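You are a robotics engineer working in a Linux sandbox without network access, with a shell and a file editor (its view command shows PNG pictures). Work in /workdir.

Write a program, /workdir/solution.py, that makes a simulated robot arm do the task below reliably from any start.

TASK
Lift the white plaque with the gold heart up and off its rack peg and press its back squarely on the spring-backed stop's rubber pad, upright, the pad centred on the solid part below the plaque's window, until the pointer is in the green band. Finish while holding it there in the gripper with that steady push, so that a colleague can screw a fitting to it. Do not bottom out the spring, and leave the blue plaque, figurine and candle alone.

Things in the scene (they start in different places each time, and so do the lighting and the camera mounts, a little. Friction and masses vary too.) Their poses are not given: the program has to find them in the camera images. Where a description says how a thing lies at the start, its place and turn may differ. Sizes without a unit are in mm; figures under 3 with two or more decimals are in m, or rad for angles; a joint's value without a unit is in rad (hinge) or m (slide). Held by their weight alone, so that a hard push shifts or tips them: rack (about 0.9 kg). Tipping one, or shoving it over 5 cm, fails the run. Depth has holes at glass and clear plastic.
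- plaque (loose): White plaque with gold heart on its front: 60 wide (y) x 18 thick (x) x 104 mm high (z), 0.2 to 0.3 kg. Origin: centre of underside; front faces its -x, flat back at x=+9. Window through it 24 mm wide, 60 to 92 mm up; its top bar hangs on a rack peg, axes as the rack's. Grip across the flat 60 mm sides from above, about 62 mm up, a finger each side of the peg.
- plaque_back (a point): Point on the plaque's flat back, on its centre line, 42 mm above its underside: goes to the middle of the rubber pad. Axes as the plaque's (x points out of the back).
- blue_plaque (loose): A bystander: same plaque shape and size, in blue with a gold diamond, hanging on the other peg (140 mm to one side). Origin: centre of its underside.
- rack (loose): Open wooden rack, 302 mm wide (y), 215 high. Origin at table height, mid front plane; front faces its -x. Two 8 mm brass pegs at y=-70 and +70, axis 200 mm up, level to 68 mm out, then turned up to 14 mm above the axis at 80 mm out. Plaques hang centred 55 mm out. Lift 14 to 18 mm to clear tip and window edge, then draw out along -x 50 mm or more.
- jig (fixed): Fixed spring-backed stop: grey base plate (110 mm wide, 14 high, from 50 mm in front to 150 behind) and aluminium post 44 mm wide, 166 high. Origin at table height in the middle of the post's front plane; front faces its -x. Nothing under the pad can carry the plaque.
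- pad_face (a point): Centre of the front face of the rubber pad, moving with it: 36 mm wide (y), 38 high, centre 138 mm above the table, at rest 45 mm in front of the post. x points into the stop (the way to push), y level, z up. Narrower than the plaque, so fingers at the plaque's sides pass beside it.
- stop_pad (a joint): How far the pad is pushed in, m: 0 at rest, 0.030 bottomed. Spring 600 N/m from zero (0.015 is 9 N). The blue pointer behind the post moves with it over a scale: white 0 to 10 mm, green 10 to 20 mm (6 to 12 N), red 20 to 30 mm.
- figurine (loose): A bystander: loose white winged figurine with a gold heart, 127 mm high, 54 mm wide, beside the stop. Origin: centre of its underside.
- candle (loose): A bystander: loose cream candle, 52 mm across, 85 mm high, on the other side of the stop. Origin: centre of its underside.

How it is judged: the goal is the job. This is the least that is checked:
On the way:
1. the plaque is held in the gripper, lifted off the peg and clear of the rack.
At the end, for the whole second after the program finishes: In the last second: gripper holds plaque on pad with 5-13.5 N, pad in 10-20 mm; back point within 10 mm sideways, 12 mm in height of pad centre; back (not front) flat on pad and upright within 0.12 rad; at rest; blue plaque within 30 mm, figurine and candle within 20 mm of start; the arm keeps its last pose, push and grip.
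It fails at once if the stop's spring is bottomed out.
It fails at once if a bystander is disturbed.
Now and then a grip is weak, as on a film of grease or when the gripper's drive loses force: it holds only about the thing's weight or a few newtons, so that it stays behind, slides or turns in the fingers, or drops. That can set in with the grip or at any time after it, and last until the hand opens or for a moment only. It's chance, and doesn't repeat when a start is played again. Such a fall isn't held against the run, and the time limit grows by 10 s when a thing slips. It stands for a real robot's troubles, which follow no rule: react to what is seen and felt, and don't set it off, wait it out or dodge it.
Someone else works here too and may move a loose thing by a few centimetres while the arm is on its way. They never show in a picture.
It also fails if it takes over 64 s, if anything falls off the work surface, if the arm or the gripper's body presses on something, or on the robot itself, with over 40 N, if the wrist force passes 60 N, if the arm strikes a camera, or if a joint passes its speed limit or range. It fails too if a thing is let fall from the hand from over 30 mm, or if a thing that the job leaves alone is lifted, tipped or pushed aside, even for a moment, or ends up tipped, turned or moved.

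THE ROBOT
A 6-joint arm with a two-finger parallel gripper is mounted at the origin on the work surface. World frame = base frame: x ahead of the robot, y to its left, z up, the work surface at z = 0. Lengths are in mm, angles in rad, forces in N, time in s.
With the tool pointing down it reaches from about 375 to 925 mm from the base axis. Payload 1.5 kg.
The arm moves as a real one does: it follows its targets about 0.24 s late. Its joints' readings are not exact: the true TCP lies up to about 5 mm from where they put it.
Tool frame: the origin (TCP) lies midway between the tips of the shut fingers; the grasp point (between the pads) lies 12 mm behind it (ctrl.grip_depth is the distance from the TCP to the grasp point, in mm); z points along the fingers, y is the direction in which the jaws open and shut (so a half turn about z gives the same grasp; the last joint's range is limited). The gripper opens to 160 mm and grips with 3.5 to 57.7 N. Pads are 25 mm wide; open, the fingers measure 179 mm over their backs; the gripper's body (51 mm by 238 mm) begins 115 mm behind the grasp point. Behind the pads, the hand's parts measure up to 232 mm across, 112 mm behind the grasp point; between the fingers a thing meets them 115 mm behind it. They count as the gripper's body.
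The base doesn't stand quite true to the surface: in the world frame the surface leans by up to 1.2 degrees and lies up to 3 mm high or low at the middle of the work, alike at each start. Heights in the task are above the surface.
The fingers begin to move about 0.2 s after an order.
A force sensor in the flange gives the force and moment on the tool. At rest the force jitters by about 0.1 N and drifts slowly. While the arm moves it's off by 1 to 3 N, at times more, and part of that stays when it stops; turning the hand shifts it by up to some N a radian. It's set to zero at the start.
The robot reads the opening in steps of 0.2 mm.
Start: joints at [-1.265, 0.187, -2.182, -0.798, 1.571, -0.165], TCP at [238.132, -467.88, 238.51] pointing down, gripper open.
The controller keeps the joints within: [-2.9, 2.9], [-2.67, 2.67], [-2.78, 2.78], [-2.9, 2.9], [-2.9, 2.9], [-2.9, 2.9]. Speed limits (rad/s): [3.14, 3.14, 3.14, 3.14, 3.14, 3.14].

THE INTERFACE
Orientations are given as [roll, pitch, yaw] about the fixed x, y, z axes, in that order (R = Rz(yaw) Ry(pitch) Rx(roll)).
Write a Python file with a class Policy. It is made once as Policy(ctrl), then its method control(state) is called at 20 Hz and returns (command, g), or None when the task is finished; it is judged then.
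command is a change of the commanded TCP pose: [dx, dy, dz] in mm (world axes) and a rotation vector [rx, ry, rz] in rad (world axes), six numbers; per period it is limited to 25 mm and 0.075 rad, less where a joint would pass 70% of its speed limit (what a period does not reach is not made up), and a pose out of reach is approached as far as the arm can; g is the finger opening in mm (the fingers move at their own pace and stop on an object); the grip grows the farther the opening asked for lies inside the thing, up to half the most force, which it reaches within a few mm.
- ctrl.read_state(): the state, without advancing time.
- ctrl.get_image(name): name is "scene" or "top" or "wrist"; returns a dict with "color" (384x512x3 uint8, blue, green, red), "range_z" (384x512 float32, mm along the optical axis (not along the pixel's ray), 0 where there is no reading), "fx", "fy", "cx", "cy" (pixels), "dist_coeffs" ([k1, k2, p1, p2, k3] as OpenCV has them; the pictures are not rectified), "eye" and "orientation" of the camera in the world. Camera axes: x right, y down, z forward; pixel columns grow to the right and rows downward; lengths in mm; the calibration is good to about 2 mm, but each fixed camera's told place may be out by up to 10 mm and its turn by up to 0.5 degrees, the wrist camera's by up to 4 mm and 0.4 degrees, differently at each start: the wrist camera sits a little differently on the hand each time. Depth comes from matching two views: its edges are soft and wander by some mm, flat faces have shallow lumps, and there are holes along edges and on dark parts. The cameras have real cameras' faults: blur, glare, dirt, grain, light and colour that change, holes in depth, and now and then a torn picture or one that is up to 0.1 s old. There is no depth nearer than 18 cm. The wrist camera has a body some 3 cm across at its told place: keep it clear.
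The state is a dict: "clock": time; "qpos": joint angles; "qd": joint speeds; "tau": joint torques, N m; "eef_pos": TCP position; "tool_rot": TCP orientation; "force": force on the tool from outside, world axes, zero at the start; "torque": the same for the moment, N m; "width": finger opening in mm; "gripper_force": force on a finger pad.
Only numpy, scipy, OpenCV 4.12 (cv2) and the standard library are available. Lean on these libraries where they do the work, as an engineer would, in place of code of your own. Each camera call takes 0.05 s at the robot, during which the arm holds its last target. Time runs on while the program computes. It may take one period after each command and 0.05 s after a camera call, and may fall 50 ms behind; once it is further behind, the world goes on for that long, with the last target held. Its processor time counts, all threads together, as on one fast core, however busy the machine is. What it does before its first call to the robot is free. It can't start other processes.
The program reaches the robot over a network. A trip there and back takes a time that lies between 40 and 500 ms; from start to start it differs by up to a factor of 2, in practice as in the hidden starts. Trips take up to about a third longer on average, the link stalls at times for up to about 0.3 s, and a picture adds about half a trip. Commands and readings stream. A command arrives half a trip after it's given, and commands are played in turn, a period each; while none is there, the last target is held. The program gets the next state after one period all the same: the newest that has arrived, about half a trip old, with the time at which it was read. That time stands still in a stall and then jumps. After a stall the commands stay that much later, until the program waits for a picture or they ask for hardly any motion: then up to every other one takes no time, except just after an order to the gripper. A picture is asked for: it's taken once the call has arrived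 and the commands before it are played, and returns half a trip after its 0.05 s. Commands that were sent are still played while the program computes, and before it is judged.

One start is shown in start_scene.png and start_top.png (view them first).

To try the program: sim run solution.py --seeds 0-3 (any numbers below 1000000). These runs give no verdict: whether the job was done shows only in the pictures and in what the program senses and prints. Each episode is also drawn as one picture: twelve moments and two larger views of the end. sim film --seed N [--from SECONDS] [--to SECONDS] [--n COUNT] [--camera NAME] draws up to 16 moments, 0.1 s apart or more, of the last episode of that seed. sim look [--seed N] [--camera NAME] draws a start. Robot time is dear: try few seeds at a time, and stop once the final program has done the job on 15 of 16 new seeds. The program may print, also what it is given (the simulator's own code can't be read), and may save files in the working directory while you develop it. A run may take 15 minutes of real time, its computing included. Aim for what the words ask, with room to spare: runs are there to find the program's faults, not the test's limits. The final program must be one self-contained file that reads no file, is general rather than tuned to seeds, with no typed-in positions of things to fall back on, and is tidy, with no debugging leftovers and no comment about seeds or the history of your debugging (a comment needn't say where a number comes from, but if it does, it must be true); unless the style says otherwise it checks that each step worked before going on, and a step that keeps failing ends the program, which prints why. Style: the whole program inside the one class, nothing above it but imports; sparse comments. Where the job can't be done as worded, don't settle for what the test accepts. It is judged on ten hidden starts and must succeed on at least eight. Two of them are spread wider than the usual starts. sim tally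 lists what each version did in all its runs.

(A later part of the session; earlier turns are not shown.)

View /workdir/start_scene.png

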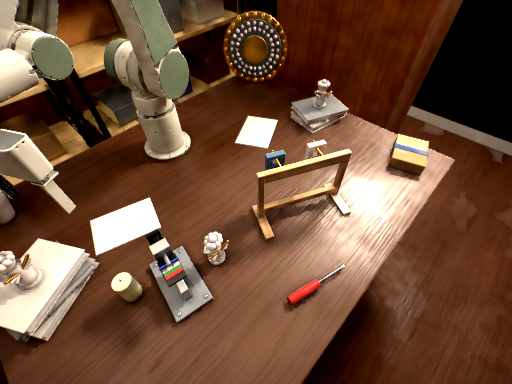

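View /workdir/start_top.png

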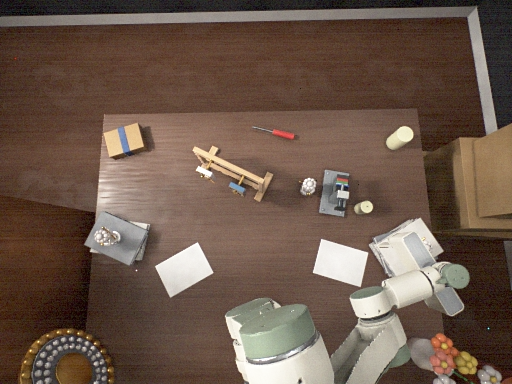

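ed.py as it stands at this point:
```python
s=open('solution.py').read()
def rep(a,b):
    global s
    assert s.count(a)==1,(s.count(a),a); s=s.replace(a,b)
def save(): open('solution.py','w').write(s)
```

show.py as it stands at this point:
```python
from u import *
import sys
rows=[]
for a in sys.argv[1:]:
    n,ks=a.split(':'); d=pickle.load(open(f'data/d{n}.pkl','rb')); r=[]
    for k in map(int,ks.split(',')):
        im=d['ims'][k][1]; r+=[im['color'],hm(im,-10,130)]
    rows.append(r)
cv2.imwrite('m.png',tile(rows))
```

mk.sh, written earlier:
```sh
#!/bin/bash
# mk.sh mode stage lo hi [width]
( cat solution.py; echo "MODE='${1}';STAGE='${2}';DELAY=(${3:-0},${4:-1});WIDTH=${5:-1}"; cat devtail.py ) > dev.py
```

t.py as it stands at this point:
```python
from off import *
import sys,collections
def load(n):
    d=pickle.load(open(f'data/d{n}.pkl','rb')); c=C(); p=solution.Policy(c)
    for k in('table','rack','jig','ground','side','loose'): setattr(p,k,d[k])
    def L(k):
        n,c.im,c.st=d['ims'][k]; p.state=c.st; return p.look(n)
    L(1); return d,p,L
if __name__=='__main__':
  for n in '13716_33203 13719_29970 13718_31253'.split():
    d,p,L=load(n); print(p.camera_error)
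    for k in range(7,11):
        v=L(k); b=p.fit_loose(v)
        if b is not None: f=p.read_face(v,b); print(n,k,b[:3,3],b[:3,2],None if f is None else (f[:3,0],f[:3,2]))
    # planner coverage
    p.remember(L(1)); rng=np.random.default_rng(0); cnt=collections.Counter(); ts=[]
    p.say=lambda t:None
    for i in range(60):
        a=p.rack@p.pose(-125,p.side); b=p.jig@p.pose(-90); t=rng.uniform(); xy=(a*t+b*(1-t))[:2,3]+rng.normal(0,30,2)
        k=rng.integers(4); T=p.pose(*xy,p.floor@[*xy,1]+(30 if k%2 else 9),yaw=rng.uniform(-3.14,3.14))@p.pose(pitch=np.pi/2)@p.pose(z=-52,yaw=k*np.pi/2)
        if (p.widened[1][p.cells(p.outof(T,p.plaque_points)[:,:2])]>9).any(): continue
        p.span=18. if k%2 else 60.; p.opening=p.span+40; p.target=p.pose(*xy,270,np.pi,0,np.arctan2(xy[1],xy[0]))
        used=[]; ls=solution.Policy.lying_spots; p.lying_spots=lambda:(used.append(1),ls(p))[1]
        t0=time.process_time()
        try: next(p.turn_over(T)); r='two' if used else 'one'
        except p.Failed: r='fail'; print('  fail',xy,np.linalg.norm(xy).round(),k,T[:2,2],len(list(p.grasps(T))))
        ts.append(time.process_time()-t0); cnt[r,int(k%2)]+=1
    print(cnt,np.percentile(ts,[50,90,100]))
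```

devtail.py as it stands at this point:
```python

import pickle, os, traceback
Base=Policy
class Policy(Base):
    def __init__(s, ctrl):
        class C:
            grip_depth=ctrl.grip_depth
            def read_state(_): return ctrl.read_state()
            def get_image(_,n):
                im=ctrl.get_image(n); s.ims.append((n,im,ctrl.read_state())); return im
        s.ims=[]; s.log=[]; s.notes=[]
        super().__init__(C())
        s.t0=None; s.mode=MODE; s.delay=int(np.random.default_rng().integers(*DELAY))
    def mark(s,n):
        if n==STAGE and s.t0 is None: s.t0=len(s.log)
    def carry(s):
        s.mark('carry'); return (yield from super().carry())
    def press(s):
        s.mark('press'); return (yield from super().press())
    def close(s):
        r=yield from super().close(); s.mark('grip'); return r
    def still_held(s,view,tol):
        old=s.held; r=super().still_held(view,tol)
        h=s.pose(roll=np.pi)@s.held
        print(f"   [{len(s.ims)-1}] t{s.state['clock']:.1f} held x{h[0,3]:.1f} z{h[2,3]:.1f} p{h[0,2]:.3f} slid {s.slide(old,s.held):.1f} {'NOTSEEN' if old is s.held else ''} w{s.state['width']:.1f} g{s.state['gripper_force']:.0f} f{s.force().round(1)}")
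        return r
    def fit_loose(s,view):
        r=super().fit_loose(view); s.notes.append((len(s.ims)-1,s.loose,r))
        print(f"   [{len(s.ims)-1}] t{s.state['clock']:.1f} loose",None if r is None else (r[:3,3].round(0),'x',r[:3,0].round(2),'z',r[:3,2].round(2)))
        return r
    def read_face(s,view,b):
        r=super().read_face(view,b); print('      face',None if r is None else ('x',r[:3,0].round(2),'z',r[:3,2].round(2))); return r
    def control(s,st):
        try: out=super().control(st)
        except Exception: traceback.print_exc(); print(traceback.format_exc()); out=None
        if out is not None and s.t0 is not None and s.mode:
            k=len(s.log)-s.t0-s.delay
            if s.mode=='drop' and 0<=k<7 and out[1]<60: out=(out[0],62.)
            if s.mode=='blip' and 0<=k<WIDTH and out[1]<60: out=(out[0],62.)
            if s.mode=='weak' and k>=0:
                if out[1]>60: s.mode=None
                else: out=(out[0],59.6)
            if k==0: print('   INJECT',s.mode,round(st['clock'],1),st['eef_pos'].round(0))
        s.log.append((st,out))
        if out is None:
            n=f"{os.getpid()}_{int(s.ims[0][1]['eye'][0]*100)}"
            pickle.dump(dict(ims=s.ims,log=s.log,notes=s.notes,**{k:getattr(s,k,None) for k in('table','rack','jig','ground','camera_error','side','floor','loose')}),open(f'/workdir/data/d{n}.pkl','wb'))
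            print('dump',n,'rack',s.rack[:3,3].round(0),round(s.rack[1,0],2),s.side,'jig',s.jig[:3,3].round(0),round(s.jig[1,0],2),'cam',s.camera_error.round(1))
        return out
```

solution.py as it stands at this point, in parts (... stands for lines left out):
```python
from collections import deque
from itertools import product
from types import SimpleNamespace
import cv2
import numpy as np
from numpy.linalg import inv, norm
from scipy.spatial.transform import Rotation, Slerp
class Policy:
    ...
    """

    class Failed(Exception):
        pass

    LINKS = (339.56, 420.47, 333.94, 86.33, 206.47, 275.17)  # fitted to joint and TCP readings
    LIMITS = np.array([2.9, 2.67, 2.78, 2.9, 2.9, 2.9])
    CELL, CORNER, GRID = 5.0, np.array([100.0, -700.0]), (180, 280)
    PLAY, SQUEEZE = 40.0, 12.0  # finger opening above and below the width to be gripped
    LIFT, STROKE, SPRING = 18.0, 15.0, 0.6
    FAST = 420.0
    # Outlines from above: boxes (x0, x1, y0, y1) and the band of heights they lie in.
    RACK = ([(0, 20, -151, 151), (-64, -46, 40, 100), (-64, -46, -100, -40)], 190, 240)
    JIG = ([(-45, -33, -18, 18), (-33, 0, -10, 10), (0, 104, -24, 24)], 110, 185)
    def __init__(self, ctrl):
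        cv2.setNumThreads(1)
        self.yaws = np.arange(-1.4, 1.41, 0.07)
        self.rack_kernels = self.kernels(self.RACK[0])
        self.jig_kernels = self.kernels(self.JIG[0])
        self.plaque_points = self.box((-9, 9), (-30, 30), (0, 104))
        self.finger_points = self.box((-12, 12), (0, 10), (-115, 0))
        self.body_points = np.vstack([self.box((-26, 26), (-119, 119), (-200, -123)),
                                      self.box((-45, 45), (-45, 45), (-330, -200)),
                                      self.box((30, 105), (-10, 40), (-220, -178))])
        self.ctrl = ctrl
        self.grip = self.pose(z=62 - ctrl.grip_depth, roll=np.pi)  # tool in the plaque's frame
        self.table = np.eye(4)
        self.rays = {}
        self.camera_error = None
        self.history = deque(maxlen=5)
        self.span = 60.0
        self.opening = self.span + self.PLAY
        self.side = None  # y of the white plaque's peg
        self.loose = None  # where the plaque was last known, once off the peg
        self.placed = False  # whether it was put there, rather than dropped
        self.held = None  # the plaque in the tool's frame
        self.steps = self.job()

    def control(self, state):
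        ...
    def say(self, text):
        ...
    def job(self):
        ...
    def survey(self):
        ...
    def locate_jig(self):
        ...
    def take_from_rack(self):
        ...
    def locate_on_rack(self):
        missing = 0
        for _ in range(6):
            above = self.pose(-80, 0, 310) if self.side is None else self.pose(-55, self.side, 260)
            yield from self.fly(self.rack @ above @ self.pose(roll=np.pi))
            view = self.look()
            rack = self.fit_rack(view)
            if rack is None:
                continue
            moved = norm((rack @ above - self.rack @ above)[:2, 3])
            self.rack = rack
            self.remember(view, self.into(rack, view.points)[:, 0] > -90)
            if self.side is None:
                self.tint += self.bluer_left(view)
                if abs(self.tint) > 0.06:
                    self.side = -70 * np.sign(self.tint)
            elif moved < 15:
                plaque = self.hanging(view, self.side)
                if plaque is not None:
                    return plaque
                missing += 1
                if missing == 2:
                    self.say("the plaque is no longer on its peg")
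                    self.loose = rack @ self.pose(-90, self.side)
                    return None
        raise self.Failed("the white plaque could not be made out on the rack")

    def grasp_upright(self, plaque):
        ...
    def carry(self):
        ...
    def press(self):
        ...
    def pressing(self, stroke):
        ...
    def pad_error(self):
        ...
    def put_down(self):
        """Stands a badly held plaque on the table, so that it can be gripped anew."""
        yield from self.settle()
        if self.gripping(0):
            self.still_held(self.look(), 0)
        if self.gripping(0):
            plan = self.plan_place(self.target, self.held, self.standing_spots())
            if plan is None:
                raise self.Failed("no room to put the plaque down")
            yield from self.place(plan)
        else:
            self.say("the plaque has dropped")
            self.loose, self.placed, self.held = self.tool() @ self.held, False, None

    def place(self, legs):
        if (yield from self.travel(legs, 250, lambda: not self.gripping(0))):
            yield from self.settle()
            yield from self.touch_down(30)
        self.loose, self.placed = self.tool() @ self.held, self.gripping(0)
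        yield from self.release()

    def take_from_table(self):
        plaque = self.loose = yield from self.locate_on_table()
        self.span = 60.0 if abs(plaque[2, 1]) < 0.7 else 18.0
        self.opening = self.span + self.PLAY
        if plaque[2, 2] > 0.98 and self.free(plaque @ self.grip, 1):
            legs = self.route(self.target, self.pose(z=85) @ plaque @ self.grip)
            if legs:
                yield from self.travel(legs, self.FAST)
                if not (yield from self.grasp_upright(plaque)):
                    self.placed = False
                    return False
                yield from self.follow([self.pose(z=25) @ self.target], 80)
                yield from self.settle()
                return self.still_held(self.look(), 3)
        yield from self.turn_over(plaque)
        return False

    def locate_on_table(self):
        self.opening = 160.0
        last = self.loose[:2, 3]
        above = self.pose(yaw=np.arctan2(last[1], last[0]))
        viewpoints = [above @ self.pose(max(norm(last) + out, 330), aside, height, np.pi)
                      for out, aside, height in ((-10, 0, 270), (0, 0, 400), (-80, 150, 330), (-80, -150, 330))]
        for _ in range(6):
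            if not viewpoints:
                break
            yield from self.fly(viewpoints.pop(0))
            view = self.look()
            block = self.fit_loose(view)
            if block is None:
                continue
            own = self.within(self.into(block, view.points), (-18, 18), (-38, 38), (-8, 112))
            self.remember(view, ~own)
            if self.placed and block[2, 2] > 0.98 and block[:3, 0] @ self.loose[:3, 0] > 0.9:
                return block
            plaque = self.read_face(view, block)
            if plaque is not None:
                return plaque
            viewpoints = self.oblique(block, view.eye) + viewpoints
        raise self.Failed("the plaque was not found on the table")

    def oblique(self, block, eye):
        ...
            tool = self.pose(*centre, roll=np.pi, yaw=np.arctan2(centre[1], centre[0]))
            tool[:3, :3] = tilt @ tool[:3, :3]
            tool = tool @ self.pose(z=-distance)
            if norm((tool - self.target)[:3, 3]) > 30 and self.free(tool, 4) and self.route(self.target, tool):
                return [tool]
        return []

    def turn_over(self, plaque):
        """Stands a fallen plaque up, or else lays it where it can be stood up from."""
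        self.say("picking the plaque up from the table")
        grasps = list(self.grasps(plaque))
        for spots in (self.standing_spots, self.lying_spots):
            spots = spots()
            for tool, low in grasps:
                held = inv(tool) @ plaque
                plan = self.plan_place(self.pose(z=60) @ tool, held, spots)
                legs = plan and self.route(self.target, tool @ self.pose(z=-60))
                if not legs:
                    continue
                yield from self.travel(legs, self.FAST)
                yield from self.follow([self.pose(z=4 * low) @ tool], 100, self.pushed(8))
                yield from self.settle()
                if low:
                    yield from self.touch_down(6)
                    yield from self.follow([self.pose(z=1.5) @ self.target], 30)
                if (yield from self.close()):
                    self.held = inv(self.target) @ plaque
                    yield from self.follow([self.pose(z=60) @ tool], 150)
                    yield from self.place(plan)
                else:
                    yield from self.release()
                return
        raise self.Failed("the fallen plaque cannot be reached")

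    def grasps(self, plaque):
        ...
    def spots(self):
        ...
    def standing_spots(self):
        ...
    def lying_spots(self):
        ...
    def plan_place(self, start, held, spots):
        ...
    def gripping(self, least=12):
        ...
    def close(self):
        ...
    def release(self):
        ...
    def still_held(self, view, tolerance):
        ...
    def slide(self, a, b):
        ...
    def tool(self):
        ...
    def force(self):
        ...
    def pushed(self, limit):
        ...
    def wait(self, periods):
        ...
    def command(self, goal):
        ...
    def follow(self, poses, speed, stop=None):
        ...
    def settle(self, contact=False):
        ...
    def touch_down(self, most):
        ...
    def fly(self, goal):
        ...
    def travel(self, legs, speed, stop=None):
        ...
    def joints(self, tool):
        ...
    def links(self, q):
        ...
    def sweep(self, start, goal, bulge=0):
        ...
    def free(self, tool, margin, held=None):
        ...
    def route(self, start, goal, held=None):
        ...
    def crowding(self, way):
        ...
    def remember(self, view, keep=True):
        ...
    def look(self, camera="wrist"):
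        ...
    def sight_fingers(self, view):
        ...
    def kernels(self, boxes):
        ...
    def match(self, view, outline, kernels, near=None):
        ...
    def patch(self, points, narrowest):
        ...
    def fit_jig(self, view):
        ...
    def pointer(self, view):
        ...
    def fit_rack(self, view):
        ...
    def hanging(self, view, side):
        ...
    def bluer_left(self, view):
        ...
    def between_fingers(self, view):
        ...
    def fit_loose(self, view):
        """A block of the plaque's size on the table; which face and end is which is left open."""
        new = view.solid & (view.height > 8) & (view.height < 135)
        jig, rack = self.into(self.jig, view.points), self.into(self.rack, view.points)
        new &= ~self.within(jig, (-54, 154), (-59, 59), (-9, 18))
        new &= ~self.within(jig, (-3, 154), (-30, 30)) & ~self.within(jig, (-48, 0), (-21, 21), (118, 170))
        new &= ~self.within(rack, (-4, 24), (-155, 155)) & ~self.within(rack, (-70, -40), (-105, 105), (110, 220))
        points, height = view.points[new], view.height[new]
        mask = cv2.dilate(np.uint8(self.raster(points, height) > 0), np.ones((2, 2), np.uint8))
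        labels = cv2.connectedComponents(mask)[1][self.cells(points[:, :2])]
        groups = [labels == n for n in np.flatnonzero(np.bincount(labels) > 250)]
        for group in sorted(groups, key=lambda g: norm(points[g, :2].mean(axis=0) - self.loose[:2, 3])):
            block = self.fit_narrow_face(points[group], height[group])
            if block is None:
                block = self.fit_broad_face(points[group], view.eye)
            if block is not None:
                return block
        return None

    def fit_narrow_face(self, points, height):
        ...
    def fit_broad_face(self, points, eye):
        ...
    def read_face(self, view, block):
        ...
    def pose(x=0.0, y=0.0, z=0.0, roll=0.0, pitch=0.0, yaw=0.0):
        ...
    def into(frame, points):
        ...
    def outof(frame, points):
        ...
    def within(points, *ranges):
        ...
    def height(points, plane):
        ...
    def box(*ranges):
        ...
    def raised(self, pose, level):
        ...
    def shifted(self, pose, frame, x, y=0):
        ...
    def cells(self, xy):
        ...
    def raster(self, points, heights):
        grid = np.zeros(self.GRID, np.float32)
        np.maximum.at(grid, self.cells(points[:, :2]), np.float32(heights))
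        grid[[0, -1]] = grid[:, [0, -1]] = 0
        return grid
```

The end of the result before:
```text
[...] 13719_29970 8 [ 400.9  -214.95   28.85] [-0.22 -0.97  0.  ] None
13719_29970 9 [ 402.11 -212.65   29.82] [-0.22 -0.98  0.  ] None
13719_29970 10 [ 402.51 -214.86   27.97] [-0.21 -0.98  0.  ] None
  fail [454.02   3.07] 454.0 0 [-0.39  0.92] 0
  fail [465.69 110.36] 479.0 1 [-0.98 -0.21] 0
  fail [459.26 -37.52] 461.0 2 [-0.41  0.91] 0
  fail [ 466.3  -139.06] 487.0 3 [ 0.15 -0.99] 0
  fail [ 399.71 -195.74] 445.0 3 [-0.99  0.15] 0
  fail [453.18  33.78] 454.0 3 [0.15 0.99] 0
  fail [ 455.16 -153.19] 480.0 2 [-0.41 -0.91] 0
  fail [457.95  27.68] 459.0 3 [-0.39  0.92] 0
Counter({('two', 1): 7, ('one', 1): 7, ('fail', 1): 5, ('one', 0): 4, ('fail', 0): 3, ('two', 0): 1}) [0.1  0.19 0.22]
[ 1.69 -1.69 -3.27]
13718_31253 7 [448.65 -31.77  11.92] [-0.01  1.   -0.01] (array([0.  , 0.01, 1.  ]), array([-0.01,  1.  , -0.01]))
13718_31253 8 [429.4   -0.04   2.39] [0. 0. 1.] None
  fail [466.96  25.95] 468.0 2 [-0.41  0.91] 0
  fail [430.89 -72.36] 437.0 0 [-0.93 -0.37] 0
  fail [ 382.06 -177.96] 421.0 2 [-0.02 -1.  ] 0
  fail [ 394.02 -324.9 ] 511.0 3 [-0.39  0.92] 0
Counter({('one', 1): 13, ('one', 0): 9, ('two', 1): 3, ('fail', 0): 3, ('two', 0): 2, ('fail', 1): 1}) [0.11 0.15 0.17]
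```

```bash
cd /workdir; cat > t2.py <<'E'
from t import *
ims=[]
for n,xy,k,dr in (('13719_29970',(454,3),0,(-.39,.92)),('13718_31253',(467,26),2,(-.41,.91))):
    d,p,L=load(n); p.remember(L(1))
    T=p.pose(*xy,p.floor@[*xy,1]+9,yaw=np.arctan2(dr[1],dr[0]))@p.pose(pitch=np.pi/2)@p.pose(z=-52,yaw=k*np.pi/2)
    f=p.free
    def free(tool,m,held=None):
        r=f(tool,m,held); q=p.joints(tool); print(r,tool[:3,3],tool[:3,2],q, None if q is None else p.links(q)[0][:3,3]); return r
    p.free=free; p.opening=100; print(len(list(p.grasps(T))))
    im=cv2.resize(cv2.applyColorMap(np.clip(p.ground,0,255).astype(np.uint8),cv2.COLORMAP_TURBO),None,fx=4,fy=4,interpolation=0)
    c=p.cells(np.array(xy)); cv2.circle(im,(int(c[1])*4,int(c[0])*4),5,(255,255,255)); ims.append([im])
cv2.imwrite('m.png',tile(ims))
E
python3 t2.py
```

View /workdir/m.png

```text
False [454.79   1.15   7.8 ] [ 0.27 -0.64 -0.72] [ 0.24  1.33 -2.46 -2.37  0.8  -1.8 ] [181.69 130.34 172.35]
False [454.79   1.15   7.8 ] [ 0.27 -0.64 -0.72] [ 0.24  1.33 -2.46 -2.37  0.8   1.34] [181.69 130.34 172.35]
False [454.08   2.8    5.83] [ 0.21 -0.5  -0.84] [ 0.14  1.23 -2.51 -2.33  1.01 -1.88] [194.33 111.84 203.28]
False [454.08   2.8    5.83] [ 0.21 -0.5  -0.84] [ 0.14  1.23 -2.51 -2.33  1.01  1.26] [194.33 111.84 203.28]
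False [453.28   4.69   3.58] [ 0.14 -0.33 -0.93] [ 0.03  1.12 -2.54 -2.23  1.21 -1.97] [210.01  90.25 231.27]
False [453.28   4.69   3.58] [ 0.14 -0.33 -0.93] [ 0.03  1.12 -2.54 -2.23  1.21  1.18] [210.01  90.25 231.27]
False [455.48  -0.5    9.78] [ 0.33 -0.78 -0.52] [ 0.33  1.44 -2.37 -2.35  0.54 -1.7 ] [169.96 148.57 130.6 ]
False [455.48  -0.5    9.78] [ 0.33 -0.78 -0.52] [ 0.33  1.44 -2.37 -2.35  0.54  1.44] [169.96 148.57 130.6 ]
False [452.42   6.72   1.16] [ 0.07 -0.16 -0.99] [-0.08  1.   -2.54 -2.06  1.41 -2.06] [228.97  65.78 255.97]
False [452.42   6.72   1.16] [ 0.07 -0.16 -0.99] [-0.08  1.   -2.54 -2.06  1.41  1.09] [228.97  65.78 255.97]
False [451.53   8.83  -0.45] [-0.01  0.03 -1.  ] [-0.18  0.89 -2.51 -1.82  1.58 -2.15] [251.56  38.44 277.91]
False [451.53   8.83  -0.45] [-0.01  0.03 -1.  ] [-0.18  0.89 -2.51 -1.82  1.58  0.99] [251.56  38.44 277.91]
False [455.95  -1.59  11.09] [ 0.37 -0.88 -0.3 ] None None
False [455.95  -1.59  11.09] [ 0.37 -0.88 -0.3 ] None None
False [456.15  -2.06  11.68] [ 0.39 -0.92 -0.  ] None None
False [456.15  -2.06  11.68] [ 0.39 -0.92 -0.  ] None None
False [450.21  11.95   3.2 ] [-0.13  0.3  -0.95] [-0.31  0.75 -2.41 -1.38  1.81 -2.31] [293.12  -8.2  308.59]
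False [450.21  11.95   3.2 ] [-0.13  0.3  -0.95] [-0.31  0.75 -2.41 -1.38  1.81  0.83] [293.12  -8.2  308.59]
False [448.67  15.58   7.44] [-0.26  0.61 -0.75] [-0.44  0.72 -2.17 -0.74  2.02 -2.55] [364.13 -80.73 326.7 ]
False [448.67  15.58   7.44] [-0.26  0.61 -0.75] [-0.44  0.72 -2.17 -0.74  2.02  0.59] [364.13 -80.73 326.7 ]
False [448.67  15.58  14.69] [-0.26  0.61  0.75] None None
False [448.67  15.58  14.69] [-0.26  0.61  0.75] None None
0
False [467.83  24.17  12.7 ] [ 0.29 -0.64 -0.72] [ 0.28  1.28 -2.43 -2.29  0.8   1.37] [192.43 143.09 181.11]
False [467.83  24.17  12.7 ] [ 0.29 -0.64 -0.72] [ 0.28  1.28 -2.43 -2.29  0.8  -1.77] [192.43 143.09 181.11]
False [467.09  25.81  10.74] [ 0.22 -0.49 -0.84] [ 0.18  1.19 -2.48 -2.26  1.01  1.29] [205.31 124.31 211.04]
False [467.09  25.81  10.74] [ 0.22 -0.49 -0.84] [ 0.18  1.19 -2.48 -2.26  1.01 -1.85] [205.31 124.31 211.04]
False [466.25  27.67   8.52] [ 0.15 -0.33 -0.93] [ 0.08  1.09 -2.51 -2.16  1.22  1.2 ] [221.21 102.56 238.07]
False [466.25  27.67   8.52] [ 0.15 -0.33 -0.93] [ 0.08  1.09 -2.51 -2.16  1.22 -1.94] [221.21 102.56 238.07]
False [468.56  22.53  14.65] [ 0.35 -0.78 -0.52] [ 0.37  1.39 -2.35 -2.26  0.54  1.47] [180.49 161.74 141.08]
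False [468.56  22.53  14.65] [ 0.35 -0.78 -0.52] [ 0.37  1.39 -2.35 -2.26  0.54 -1.67] [180.49 161.74 141.08]
False [465.34  29.69   6.11] [ 0.07 -0.15 -0.99] [-0.03  0.98 -2.51 -2.01  1.41  1.11] [240.32  78.18 261.77]
False [465.34  29.69   6.11] [ 0.07 -0.15 -0.99] [-0.03  0.98 -2.51 -2.01  1.41 -2.03] [240.32  78.18 261.77]
False [464.4   31.78   4.37] [-0.01  0.03 -1.  ] [-0.13  0.88 -2.48 -1.79  1.59  1.02] [263.    51.29 282.59]
False [464.4   31.78   4.37] [-0.01  0.03 -1.  ] [-0.13  0.88 -2.48 -1.79  1.59 -2.12] [263.    51.29 282.59]
False [469.05  21.45  15.94] [ 0.39 -0.87 -0.3 ] None None
False [469.05  21.45  15.94] [ 0.39 -0.87 -0.3 ] None None
False [469.26  20.99  16.5 ] [ 0.41 -0.91 -0.  ] None None
False [469.26  20.99  16.5 ] [ 0.41 -0.91 -0.  ] None None
False [463.01  34.86   8.04] [-0.13  0.29 -0.95] [-0.26  0.76 -2.38 -1.37  1.82  0.86] [304.7    6.22 312.12]
False [463.01  34.86   8.04] [-0.13  0.29 -0.95] [-0.26  0.76 -2.38 -1.37  1.82 -2.28] [304.7    6.22 312.12]
False [461.39  38.46  12.32] [-0.27  0.61 -0.75] [-0.39  0.73 -2.15 -0.74  2.04  0.61] [376.63 -62.73 330.01]
False [461.39  38.46  12.32] [-0.27  0.61 -0.75] [-0.39  0.73 -2.15 -0.74  2.04 -2.53] [376.63 -62.73 330.01]
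False [461.39  38.46  19.44] [-0.27  0.61  0.75] None None
False [461.39  38.46  19.44] [-0.27  0.61  0.75] None None
0
```

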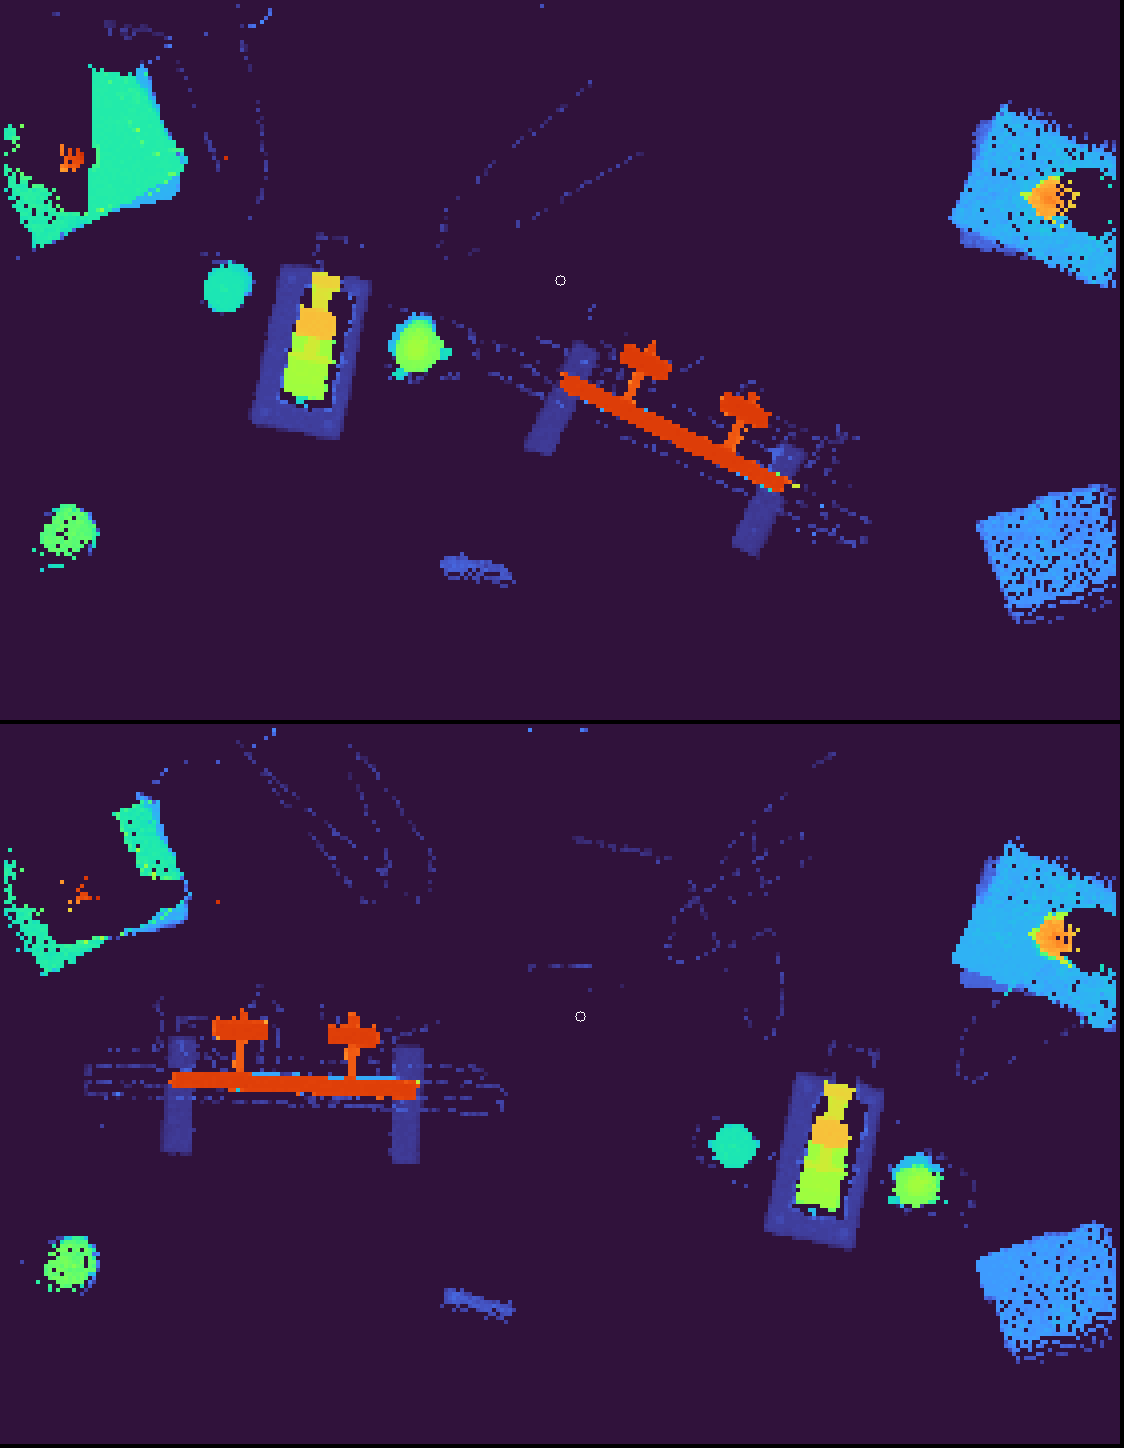

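```bash
cd /workdir; python3 - <<'E'
from ed import *
rep('''        grid[[0, -1]] = grid[:, [0, -1]] = 0
        return grid
''','''        grid[[0, -1]] = grid[:, [0, -1]] = 0
        # Soft depth edges leave thin, low trails on the table.
        broad = cv2.morphologyEx(np.uint8(grid > 0), cv2.MORPH_OPEN, np.ones((3, 3), np.uint8))
        return grid * ((broad > 0) | (grid > 45))
''')
rep("for n in np.flatnonzero(np.bincount(labels) > 250)]","for n in np.flatnonzero(np.bincount(labels) > 250) if n]")
save()
E
sed -i "s/    p.remember(L(1)); rng/    p.ground=p.ground*((cv2.morphologyEx(np.uint8(p.ground>0),cv2.MORPH_OPEN,np.ones((3,3),np.uint8))>0)|(p.ground>45)); p.remember(L(1)); rng/" t.py; OMP_NUM_THREADS=1 OPENBLAS_NUM_THREADS=1 python3 t.py;  ./mk.sh drop carry 15 60; sim run dev.py --seeds 10,11,13
```

```text
[-2.58 -3.91  3.43]
13716_33203 7 [ 464.91 -287.94   36.79] [ 0.19 -0.98  0.  ] None
13716_33203 8 [ 463.37 -287.26   36.71] [ 0.19 -0.98  0.  ] None
13716_33203 9 [ 465.38 -285.37   36.57] [ 0.18 -0.98  0.  ] None
13716_33203 10 [ 464.78 -287.81   37.1 ] [ 0.18 -0.98  0.  ] None
  fail [427.94 186.33] 467.0 1 [-0.98 -0.21] 0
  fail [ 482.2  -108.06] 494.0 0 [0.48 0.88] 0
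  fail [ 466.46 -105.17] 478.0 3 [0.97 0.24] 0
  fail [457.42 158.29] 484.0 2 [-0.84  0.54] 0
  fail [440.93 191.85] 481.0 1 [-0.89 -0.45] 0
  fail [ 487.75 -103.14] 499.0 2 [-0.41 -0.91] 0
Counter({('one', 0): 14, ('one', 1): 12, ('two', 1): 9, ('two', 0): 6, ('fail', 1): 3, ('fail', 0): 3}) [0.1  0.19 0.3 ]
[-3.29  0.07  3.71]
13719_29970 7 [ 402.67 -213.81   28.88] [-0.22 -0.98  0.  ] None
13719_29970 8 [ 400.9  -214.95   28.85] [-0.22 -0.97  0.  ] None
13719_29970 9 [ 402.11 -212.65   29.82] [-0.22 -0.98  0.  ] None
13719_29970 10 [ 402.51 -214.86   27.98] [-0.21 -0.98  0.  ] None
  fail [465.69 110.36] 479.0 1 [-0.98 -0.21] 0
  fail [ 432.78 -220.82] 486.0 3 [0.92 0.38] 0
  fail [459.26 -37.52] 461.0 2 [-0.41  0.91] 0
  fail [ 466.3  -139.06] 487.0 3 [ 0.15 -0.99] 0
  fail [ 455.16 -153.19] 480.0 2 [-0.41 -0.91] 0
Counter({('one', 1): 11, ('one', 0): 9, ('two', 1): 8, ('two', 0): 6, ('fail', 1): 3, ('fail', 0): 2}) [0.13 0.24 0.33]
[ 1.69 -1.69 -3.27]
13718_31253 7 [448.74 -31.65  12.1 ] [-0.02  1.   -0.01] (array([0.  , 0.01, 1.  ]), array([-0.02,  1.  , -0.01]))
13718_31253 8 [429.4   -0.04   2.39] [0. 0. 1.] None
  fail [501.32 290.32] 579.0 3 [-0.37  0.93] 0
  fail [514.72 243.65] 569.0 0 [ 0.97 -0.25] 0
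  fail [ 394.02 -324.9 ] 511.0 3 [-0.39  0.92] 0
Counter({('one', 1): 18, ('one', 0): 16, ('two', 1): 4, ('two', 0): 4, ('fail', 1): 2, ('fail', 0): 1}) [0.12 0.21 0.36]
seed 10: ran (34.81 s, 0.37 s of it while the program computed)
  peaks (forces smoothed over 0.04 s; joint_speed as a share of its limit): {'wrist_N': 9.65, 'joint_speed': 0.48}
  printed:
       [5] t11.7 held x0.9 z-50.7 p-0.004 slid 0.3  w60.0 g29 f[ 0.6 -1.7 -2.5]
       [6] t13.8 held x1.1 z-50.6 p-0.003 slid 0.3  w60.0 g29 f[ 0.7 -1.1 -2. ]
     14.1 s  plaque off the peg
       INJECT drop 15.6 [437.  77. 198.]
     15.9 s  the plaque slipped on the way
     16.6 s  the plaque has dropped
       [7] t18.1 loose (array([433.,   6.,   5.]), 'x', array([1.  , 0.06, 0.  ]), 'z', array([0., 0., 1.]))
          face None
       [8] t20.1 loose (array([433.,   8.,   4.]), 'x', array([1.  , 0.05, 0.  ]), 'z', array([0., 0., 1.]))
          face ('x', array([1.  , 0.05, 0.  ]), 'z', array([0., 0., 1.]))
       [10] t25.1 held x0.2 z-51.0 p-0.003 slid 0.5  w59.8 g29 f[ 0.7 -1.5 -2.2]
       [11] t29.1 held x0.1 z-50.9 p0.001 slid 0.3  w59.8 g29 f[ 0.6 -1.7 -2.2]
       [12] t33.1 held x0.2 z-50.9 p-0.003 slid 0.2  w59.8 g29 f[-9.  -0.8  2.1]
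     33.4 s  holding: pointer at 14.9 mm, push 9.8 N, 0.2 mm aside and -0.1 mm high of the pad's centre
    dump 18191_33203 rack [567. 292.   4.] 0.06 -70.0 jig [ 542. -226.    7.] 0.15 cam [-2.7 -3.9  3.8]
seed 11: ran (30.86 s, 0.5 s of it while the program computed)
  peaks (forces smoothed over 0.04 s; joint_speed as a share of its limit): {'wrist_N': 3.43, 'joint_speed': 0.46}
  printed:
       [5] t11.5 held x1.3 z-50.7 p-0.005 slid 0.2  w59.8 g29 f[ 1.2  0.  -2.6]
       [6] t13.6 held x1.7 z-50.6 p-0.005 slid 0.3  w59.8 g29 f[ 1.   0.3 -2.6]
     13.9 s  plaque off the peg
       INJECT drop 16.8 [ 411. -247.  155.]
       [7] t17.6 held x0.1 z-103.7 p-0.020 slid 53.0  w49.6 g0 f[ 1.   0.4 -0.1]
     17.6 s  the plaque slipped on the way
     17.6 s  the plaque has dropped
       [8] t19.8 loose (array([ 405., -290.,   -2.]), 'x', array([ 0.99, -0.14,  0.  ]), 'z', array([0., 0., 1.]))
          face None
       [9] t21.8 loose None
       [10] t23.7 loose (array([ 403., -291.,   -2.]), 'x', array([ 0.99, -0.14,  0.  ]), 'z', array([0., 0., 1.]))
          face None
       [11] t25.5 loose None
       [12] t27.4 loose (array([ 404., -288.,   -1.]), 'x', array([ 0.99, -0.17,  0.  ]), 'z', array([0., 0., 1.]))
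          face None
       [13] t29.4 loose None
     29.4 s  giving up: the plaque was not found on the table
    dump 18192_29970 rack [633. 145.  -0.] -0.43 -70.0 jig [ 490. -302.   -2.] -0.19 cam [-3.4 -0.   2.4]
seed 13: ran (53.33 s, 0.33 s of it while the program computed)
  peaks (forces smoothed over 0.04 s; joint_speed as a share of its limit): {'wrist_N': 9.68, 'joint_speed': 0.49}
  printed:
       [5] t13.9 held x0.5 z-50.8 p-0.001 slid 0.4  w59.8 g29 f[ 0.9 -1.7 -3.5]
       [6] t16.0 held x0.7 z-50.8 p0.001 slid 0.3  w59.8 g29 f[ 1.1 -1.4 -3.3]
     16.4 s  plaque off the peg
       INJECT drop 18.1 [ 446. -164.  297.]
     18.5 s  the plaque slipped on the way
     19.3 s  the plaque has dropped
       [7] t20.5 loose (array([511.,  73.,  29.]), 'x', array([ 0.96, -0.3 ,  0.  ]), 'z', array([-0.3 , -0.96,  0.  ]))
          face None
       [8] t22.5 loose (array([511.,  73.,  28.]), 'x', array([ 0.95, -0.31,  0.  ]), 'z', array([-0.31, -0.95,  0.  ]))
          face ('x', array([ 0.95, -0.31,  0.  ]), 'z', array([ 0.31,  0.95, -0.  ]))
     22.5 s  picking the plaque up from the table
       [9] t38.8 loose (array([441., -44.,  -1.]), 'x', array([ 0.82, -0.57,  0.  ]), 'z', array([0., 0., 1.]))
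       [11] t43.7 held x-0.6 z-52.5 p-0.000 slid 0.3  w59.8 g29 f[ 0.4 -0.5 -3.4]
       [12] t47.6 held x-0.3 z-52.1 p-0.001 slid 0.5  w59.8 g29 f[ 0.3 -1.4 -3.5]
       [13] t51.6 held x-0.1 z-52.1 p-0.003 slid 0.1  w59.8 g29 f[-8.9 -1.5  1. ]
     51.9 s  holding: pointer at 13.7 mm, push 9.4 N, 0.3 mm aside and 0.0 mm high of the pad's centre
    dump 18195_32916 rack [ 549. -306.   -0.] -0.09 70.0 jig [633. 318.  -2.] -0.26 cam [ 0.2  0.8 -0.9]
seed 10 drawn, picture: /workdir/pics/film_20_10.png
seed 11 drawn, picture: /workdir/pics/film_20_11.png
seed 13 drawn, picture: /workdir/pics/film_20_13.png
3 run
```

```bash
cd /workdir; python3 show.py 18192_29970:8,9 18191_33203:7,8 18195_32916:7,8
```

View /workdir/m.png

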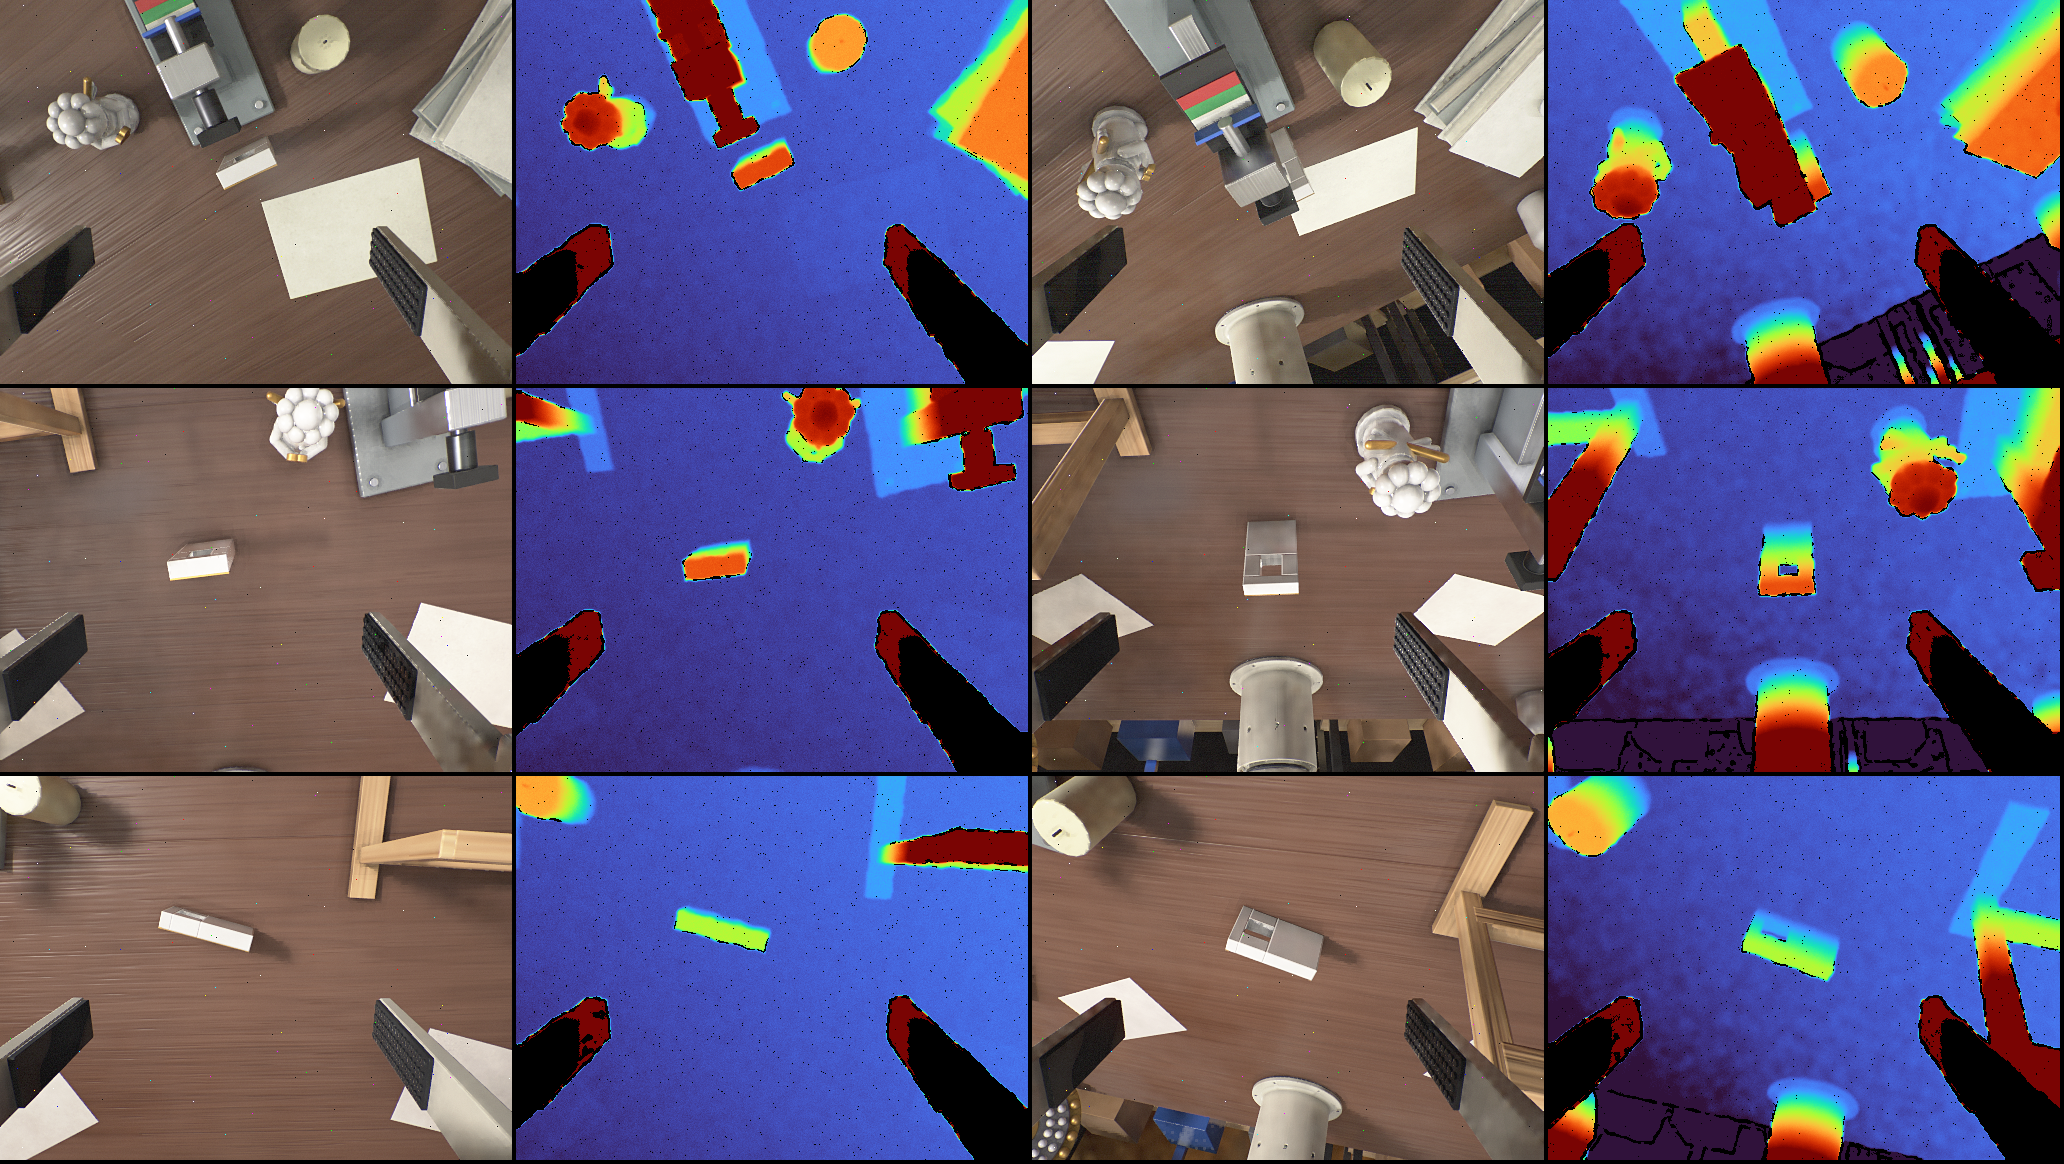

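```bash
cd /workdir; python3 - <<'E'
import ed
from ed import rep
def between(a,b,new):
    i=ed.s.index(a); j=ed.s.index(b,i); ed.s=ed.s[:i]+new+ed.s[j:]
rep("        self.placed = False  # whether it was put there, rather than dropped\n","        self.doubt = False  # whether a standing plaque may be the wrong way up or round\n")
rep("self.loose, self.placed, self.held = self.tool() @ self.held, False, None","self.loose, self.held = self.tool() @ self.held, None")
rep("self.loose, self.placed = self.tool() @ self.held, self.gripping(0)","self.loose, self.doubt = self.tool() @ self.held, False")
rep("self.placed = False\n                    return","self.doubt = True\n                    return")
between("        for _ in range(6):\n            if not viewpoints","    def turn_over",'''        block, tried = None, []
        while viewpoints and len(tried) < 6:
            tried.append(viewpoints.pop(0))
            yield from self.fly(tried[-1])
            view = self.look()
            found = self.fit_loose(view)
            block = block if found is None else found
            if block is None:
                continue
            own = self.within(self.into(block, view.points), (-18, 18), (-38, 38), (-8, 112))
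            self.remember(view, ~own)
            if not self.doubt and block[2, 2] > 0.98 and block[:3, 0] @ self.loose[:3, 0] > 0.8:
                return block
            plaque = self.read_face(view, block)
            if plaque is not None:
                return plaque
            viewpoints = self.oblique(block, tried) + viewpoints
        raise self.Failed("the plaque was not found on the table")

    def oblique(self, block, tried):
        """A new viewpoint onto a large face of a plaque that stands on an end or an edge."""
        centre = self.outof(block, np.array([0, 0, 52.0]))
        bearing = np.arctan2(centre[1], centre[0])
        outer = np.sign(block[:2, 0] @ centre[:2])
        for distance, turn, lean in product((230, 320), (0, 1.5, -1.5), (0.6, -0.6, 0.4, -0.4)):
            tool = self.pose(*centre, roll=np.pi, yaw=bearing + turn)
            tilt = Rotation.from_rotvec(outer * lean * np.cross([0, 0, 1], block[:3, 0]))
            tool[:3, :3] = tilt.as_matrix() @ tool[:3, :3]
            tool = tool @ self.pose(z=-distance)
            eye = self.outof(tool, self.CAMERA)
            sight = np.linspace(centre, eye, 40)[3:]
            if (abs(block[:3, 0] @ (eye - centre)) > 0.35 * norm(eye - centre)
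                    and (self.widened[3][self.cells(sight[:, :2])] < sight[:, 2]).all()
                    and min(norm((tool - old)[:3, 3]) for old in tried) > 30
                    and self.free(tool, 4) and self.route(self.target, tool)):
                return [tool]
        return []

''')
rep("    CELL, CORNER","    CAMERA = np.array([82.0, 15.0, -199.0])  # the wrist camera in the tool's frame\n    CELL, CORNER")
ed.save()
t=open('devtail.py').read()
t=t.replace("        try: out=","""        if s.mode in('weak','blip') and s.t0 is not None and st['width']>59 and st['width']<63 and s.opening<55: st=dict(st,gripper_force=28.8)
        try: out=""").replace("def read_state(_): return ctrl.read_state()","""def read_state(_):
                st=ctrl.read_state()
                return dict(st,gripper_force=28.8) if s.mode in('weak','blip') and 59<st['width']<63 and s.opening<55 else st""").replace("out=(out[0],59.6)","out=(out[0],WIDTH)").replace("and out[1]<60: out=(out[0],62.)\n            if s.mode=='weak'","and out[1]<60: out=(out[0],60.5)\n            if s.mode=='weak'")
open('devtail.py','w').write(t)
E
./mk.sh weak carry 20 30 59.8; sim run dev.py --seeds 14-15 | cut -c1-200;  ./mk.sh blip grip 35 55 5; sim run dev.py --seeds 16-17
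```

```text
seed 14: ran (27.62 s, 0.35 s of it while the program computed)
  peaks (forces smoothed over 0.04 s; joint_speed as a share of its limit): {'wrist_N': 9.87, 'joint_speed': 0.26}
  printed:
       [5] t13.0 held x0.6 z-51.1 p0.001 slid 0.5  w59.8 g29 f[ 0.5  0.9 -1.9]
       [6] t15.1 held x0.3 z-51.1 p0.005 slid 0.1  w59.8 g29 f[ 0.5  0.3 -2. ]
     15.5 s  plaque off the peg
       INJECT weak 16.5 [ 367. -315.  269.]
       [7] t22.0 held x0.6 z-50.9 p0.002 slid 0.3  w60.0 g29 f[ 1.   0.5 -1.7]
       [8] t25.9 held x0.5 z-51.1 p0.002 slid 0.2  w60.0 g29 f[-8.7 -2.   3.3]
     26.2 s  holding: pointer at 14.6 mm, push 9.1 N, 0.2 mm aside and -0.0 mm high of the pad's centre
    dump 22341_32557 rack [ 511. -349.   -1.] 0.29 70.0 jig [536. 298.   0.] 0.1 cam [-1.2 -0.5 -0.1]
seed 15: ran (28.05 s, 0.35 s of it while the program computed)
  peaks (forces smoothed over 0.04 s; joint_speed as a share of its limit): {'wrist_N': 9.11, 'joint_speed': 0.27}
  printed:
       [5] t12.9 held x1.2 z-51.0 p-0.004 slid 0.2  w59.8 g29 f[-1.6 -0.2 -2.7]
       [6] t15.1 held x1.2 z-50.8 p-0.002 slid 0.3  w59.8 g29 f[-1.4 -0.  -2.4]
     15.5 s  plaque off the peg
       INJECT weak 16.8 [402. 300. 288.]
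       [7] t22.4 held x1.4 z-50.8 p-0.007 slid 0.2  w60.0 g29 f[-2.  -0.2 -2.4]
       [8] t26.4 held x1.3 z-50.9 p-0.006 slid 0.1  w60.0 g29 f[-10.6   3.4   1.8]
     26.7 s  holding: pointer at 14.5 mm, push 8.3 N, 0.0 mm aside and -0.1 mm high of the pad's centre
    dump 22339_30456 rack [540. 334.   1.] -0.29 -70.0 jig [ 551. -348.    4.] -0.1 cam [ 0.3 -5.  -1.4]
seed 14 drawn, picture: /workdir/pics/film_22_14.png
seed 15 drawn, picture: /workdir/pics/film_22_15.png
2 run
seed 16: ran (51.47 s, 0.6 s of it while the program computed)
  peaks (forces smoothed over 0.04 s; joint_speed as a share of its limit): {'wrist_N': 9.72, 'joint_speed': 0.51}
  printed:
       [5] t13.3 held x0.8 z-50.6 p0.003 slid 0.2  w59.8 g29 f[ 2.4  2.3 -2.4]
       INJECT blip 14.3 [ 557. -192.  187.]
       [6] t15.5 held x11.8 z-84.6 p-0.084 slid 34.5  w48.0 g0 f[ 2.5  2.1 -0.1]
     15.5 s  the plaque slipped over the peg
     18.6 s  the plaque is no longer on its peg
       [9] t20.3 loose None
       [10] t22.1 loose (array([ 534., -194.,    4.]), 'x', array([0.98, 0.21, 0.  ]), 'z', array([0., 0., 1.]))
     22.1 s  picking the plaque up from the table
       [11] t35.7 loose (array([ 493., -269.,    3.]), 'x', array([1., 0., 0.]), 'z', array([0., 0., 1.]))
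       [13] t40.4 held x0.7 z-51.2 p0.004 slid 0.1  w59.8 g29 f[ 2.5  1.8 -2.4]
       [14] t45.7 held x0.6 z-50.8 p0.011 slid 0.5  w59.8 g29 f[ 2.5  2.2 -2.1]
       [15] t49.7 held x0.4 z-51.1 p0.011 slid 0.3  w59.8 g29 f[-7.  -0.7  3.7]
     50.0 s  holding: pointer at 15.1 mm, push 9.7 N, 0.2 mm aside and -0.1 mm high of the pad's centre
    dump 24725_30295 rack [ 646. -245.    4.] 0.24 70.0 jig [633. 244.   7.] 0.17 cam [-2.4 -1.9 -0.1]
seed 17: ran (49.38 s, 0.59 s of it while the program computed)
  peaks (forces smoothed over 0.04 s; joint_speed as a share of its limit): {'wrist_N': 10.93, 'joint_speed': 0.51}
  printed:
       [5] t11.5 held x0.8 z-51.0 p-0.002 slid 0.4  w59.8 g29 f[-1.  -0.7 -2.9]
       INJECT blip 12.4 [509. 366. 180.]
       [7] t13.6 held x0.8 z-51.0 p-0.002 slid 0.0 NOTSEEN w48.0 g0 f[-1.1 -1.   0.1]
     13.6 s  the plaque slipped over the peg
     16.6 s  the plaque is no longer on its peg
       [10] t18.2 loose (array([503., 521.,  31.]), 'x', array([ 1.  , -0.08,  0.  ]), 'z', array([-0.08, -1.  ,  0.  ]))
          face None
       [11] t20.1 loose (array([499., 524.,  31.]), 'x', array([ 1.  , -0.07,  0.  ]), 'z', array([-0.07, -1.  ,  0.  ]))
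          face ('x', array([ 1.  , -0.07,  0.  ]), 'z', array([0.07, 1.  , 0.  ]))
     20.1 s  picking the plaque up from the table
       [12] t35.2 loose (array([339., 286.,   1.]), 'x', array([0.99, 0.15, 0.  ]), 'z', array([0., 0., 1.]))
       [14] t39.7 held x-0.2 z-53.1 p0.003 slid 0.3  w60.0 g29 f[-0.8 -1.  -3. ]
       [15] t43.8 held x-0.0 z-52.9 p0.000 slid 0.3  w60.0 g29 f[-1. -1. -3.]
       [16] t47.7 held x0.1 z-52.9 p-0.001 slid 0.1  w60.0 g29 f[-10.1   0.5   1.7]
     48.0 s  holding: pointer at 14.1 mm, push 8.9 N, -0.1 mm aside and -0.1 mm high of the pad's centre
    dump 24726_33078 rack [580. 290.   2.] -0.06 70.0 jig [ 589. -211.    4.] 0.05 cam [ 2.7 -1.5 -3.2]
seed 16 drawn, picture: /workdir/pics/film_24_16.png
seed 17 drawn, picture: /workdir/pics/film_24_17.png
2 run
```

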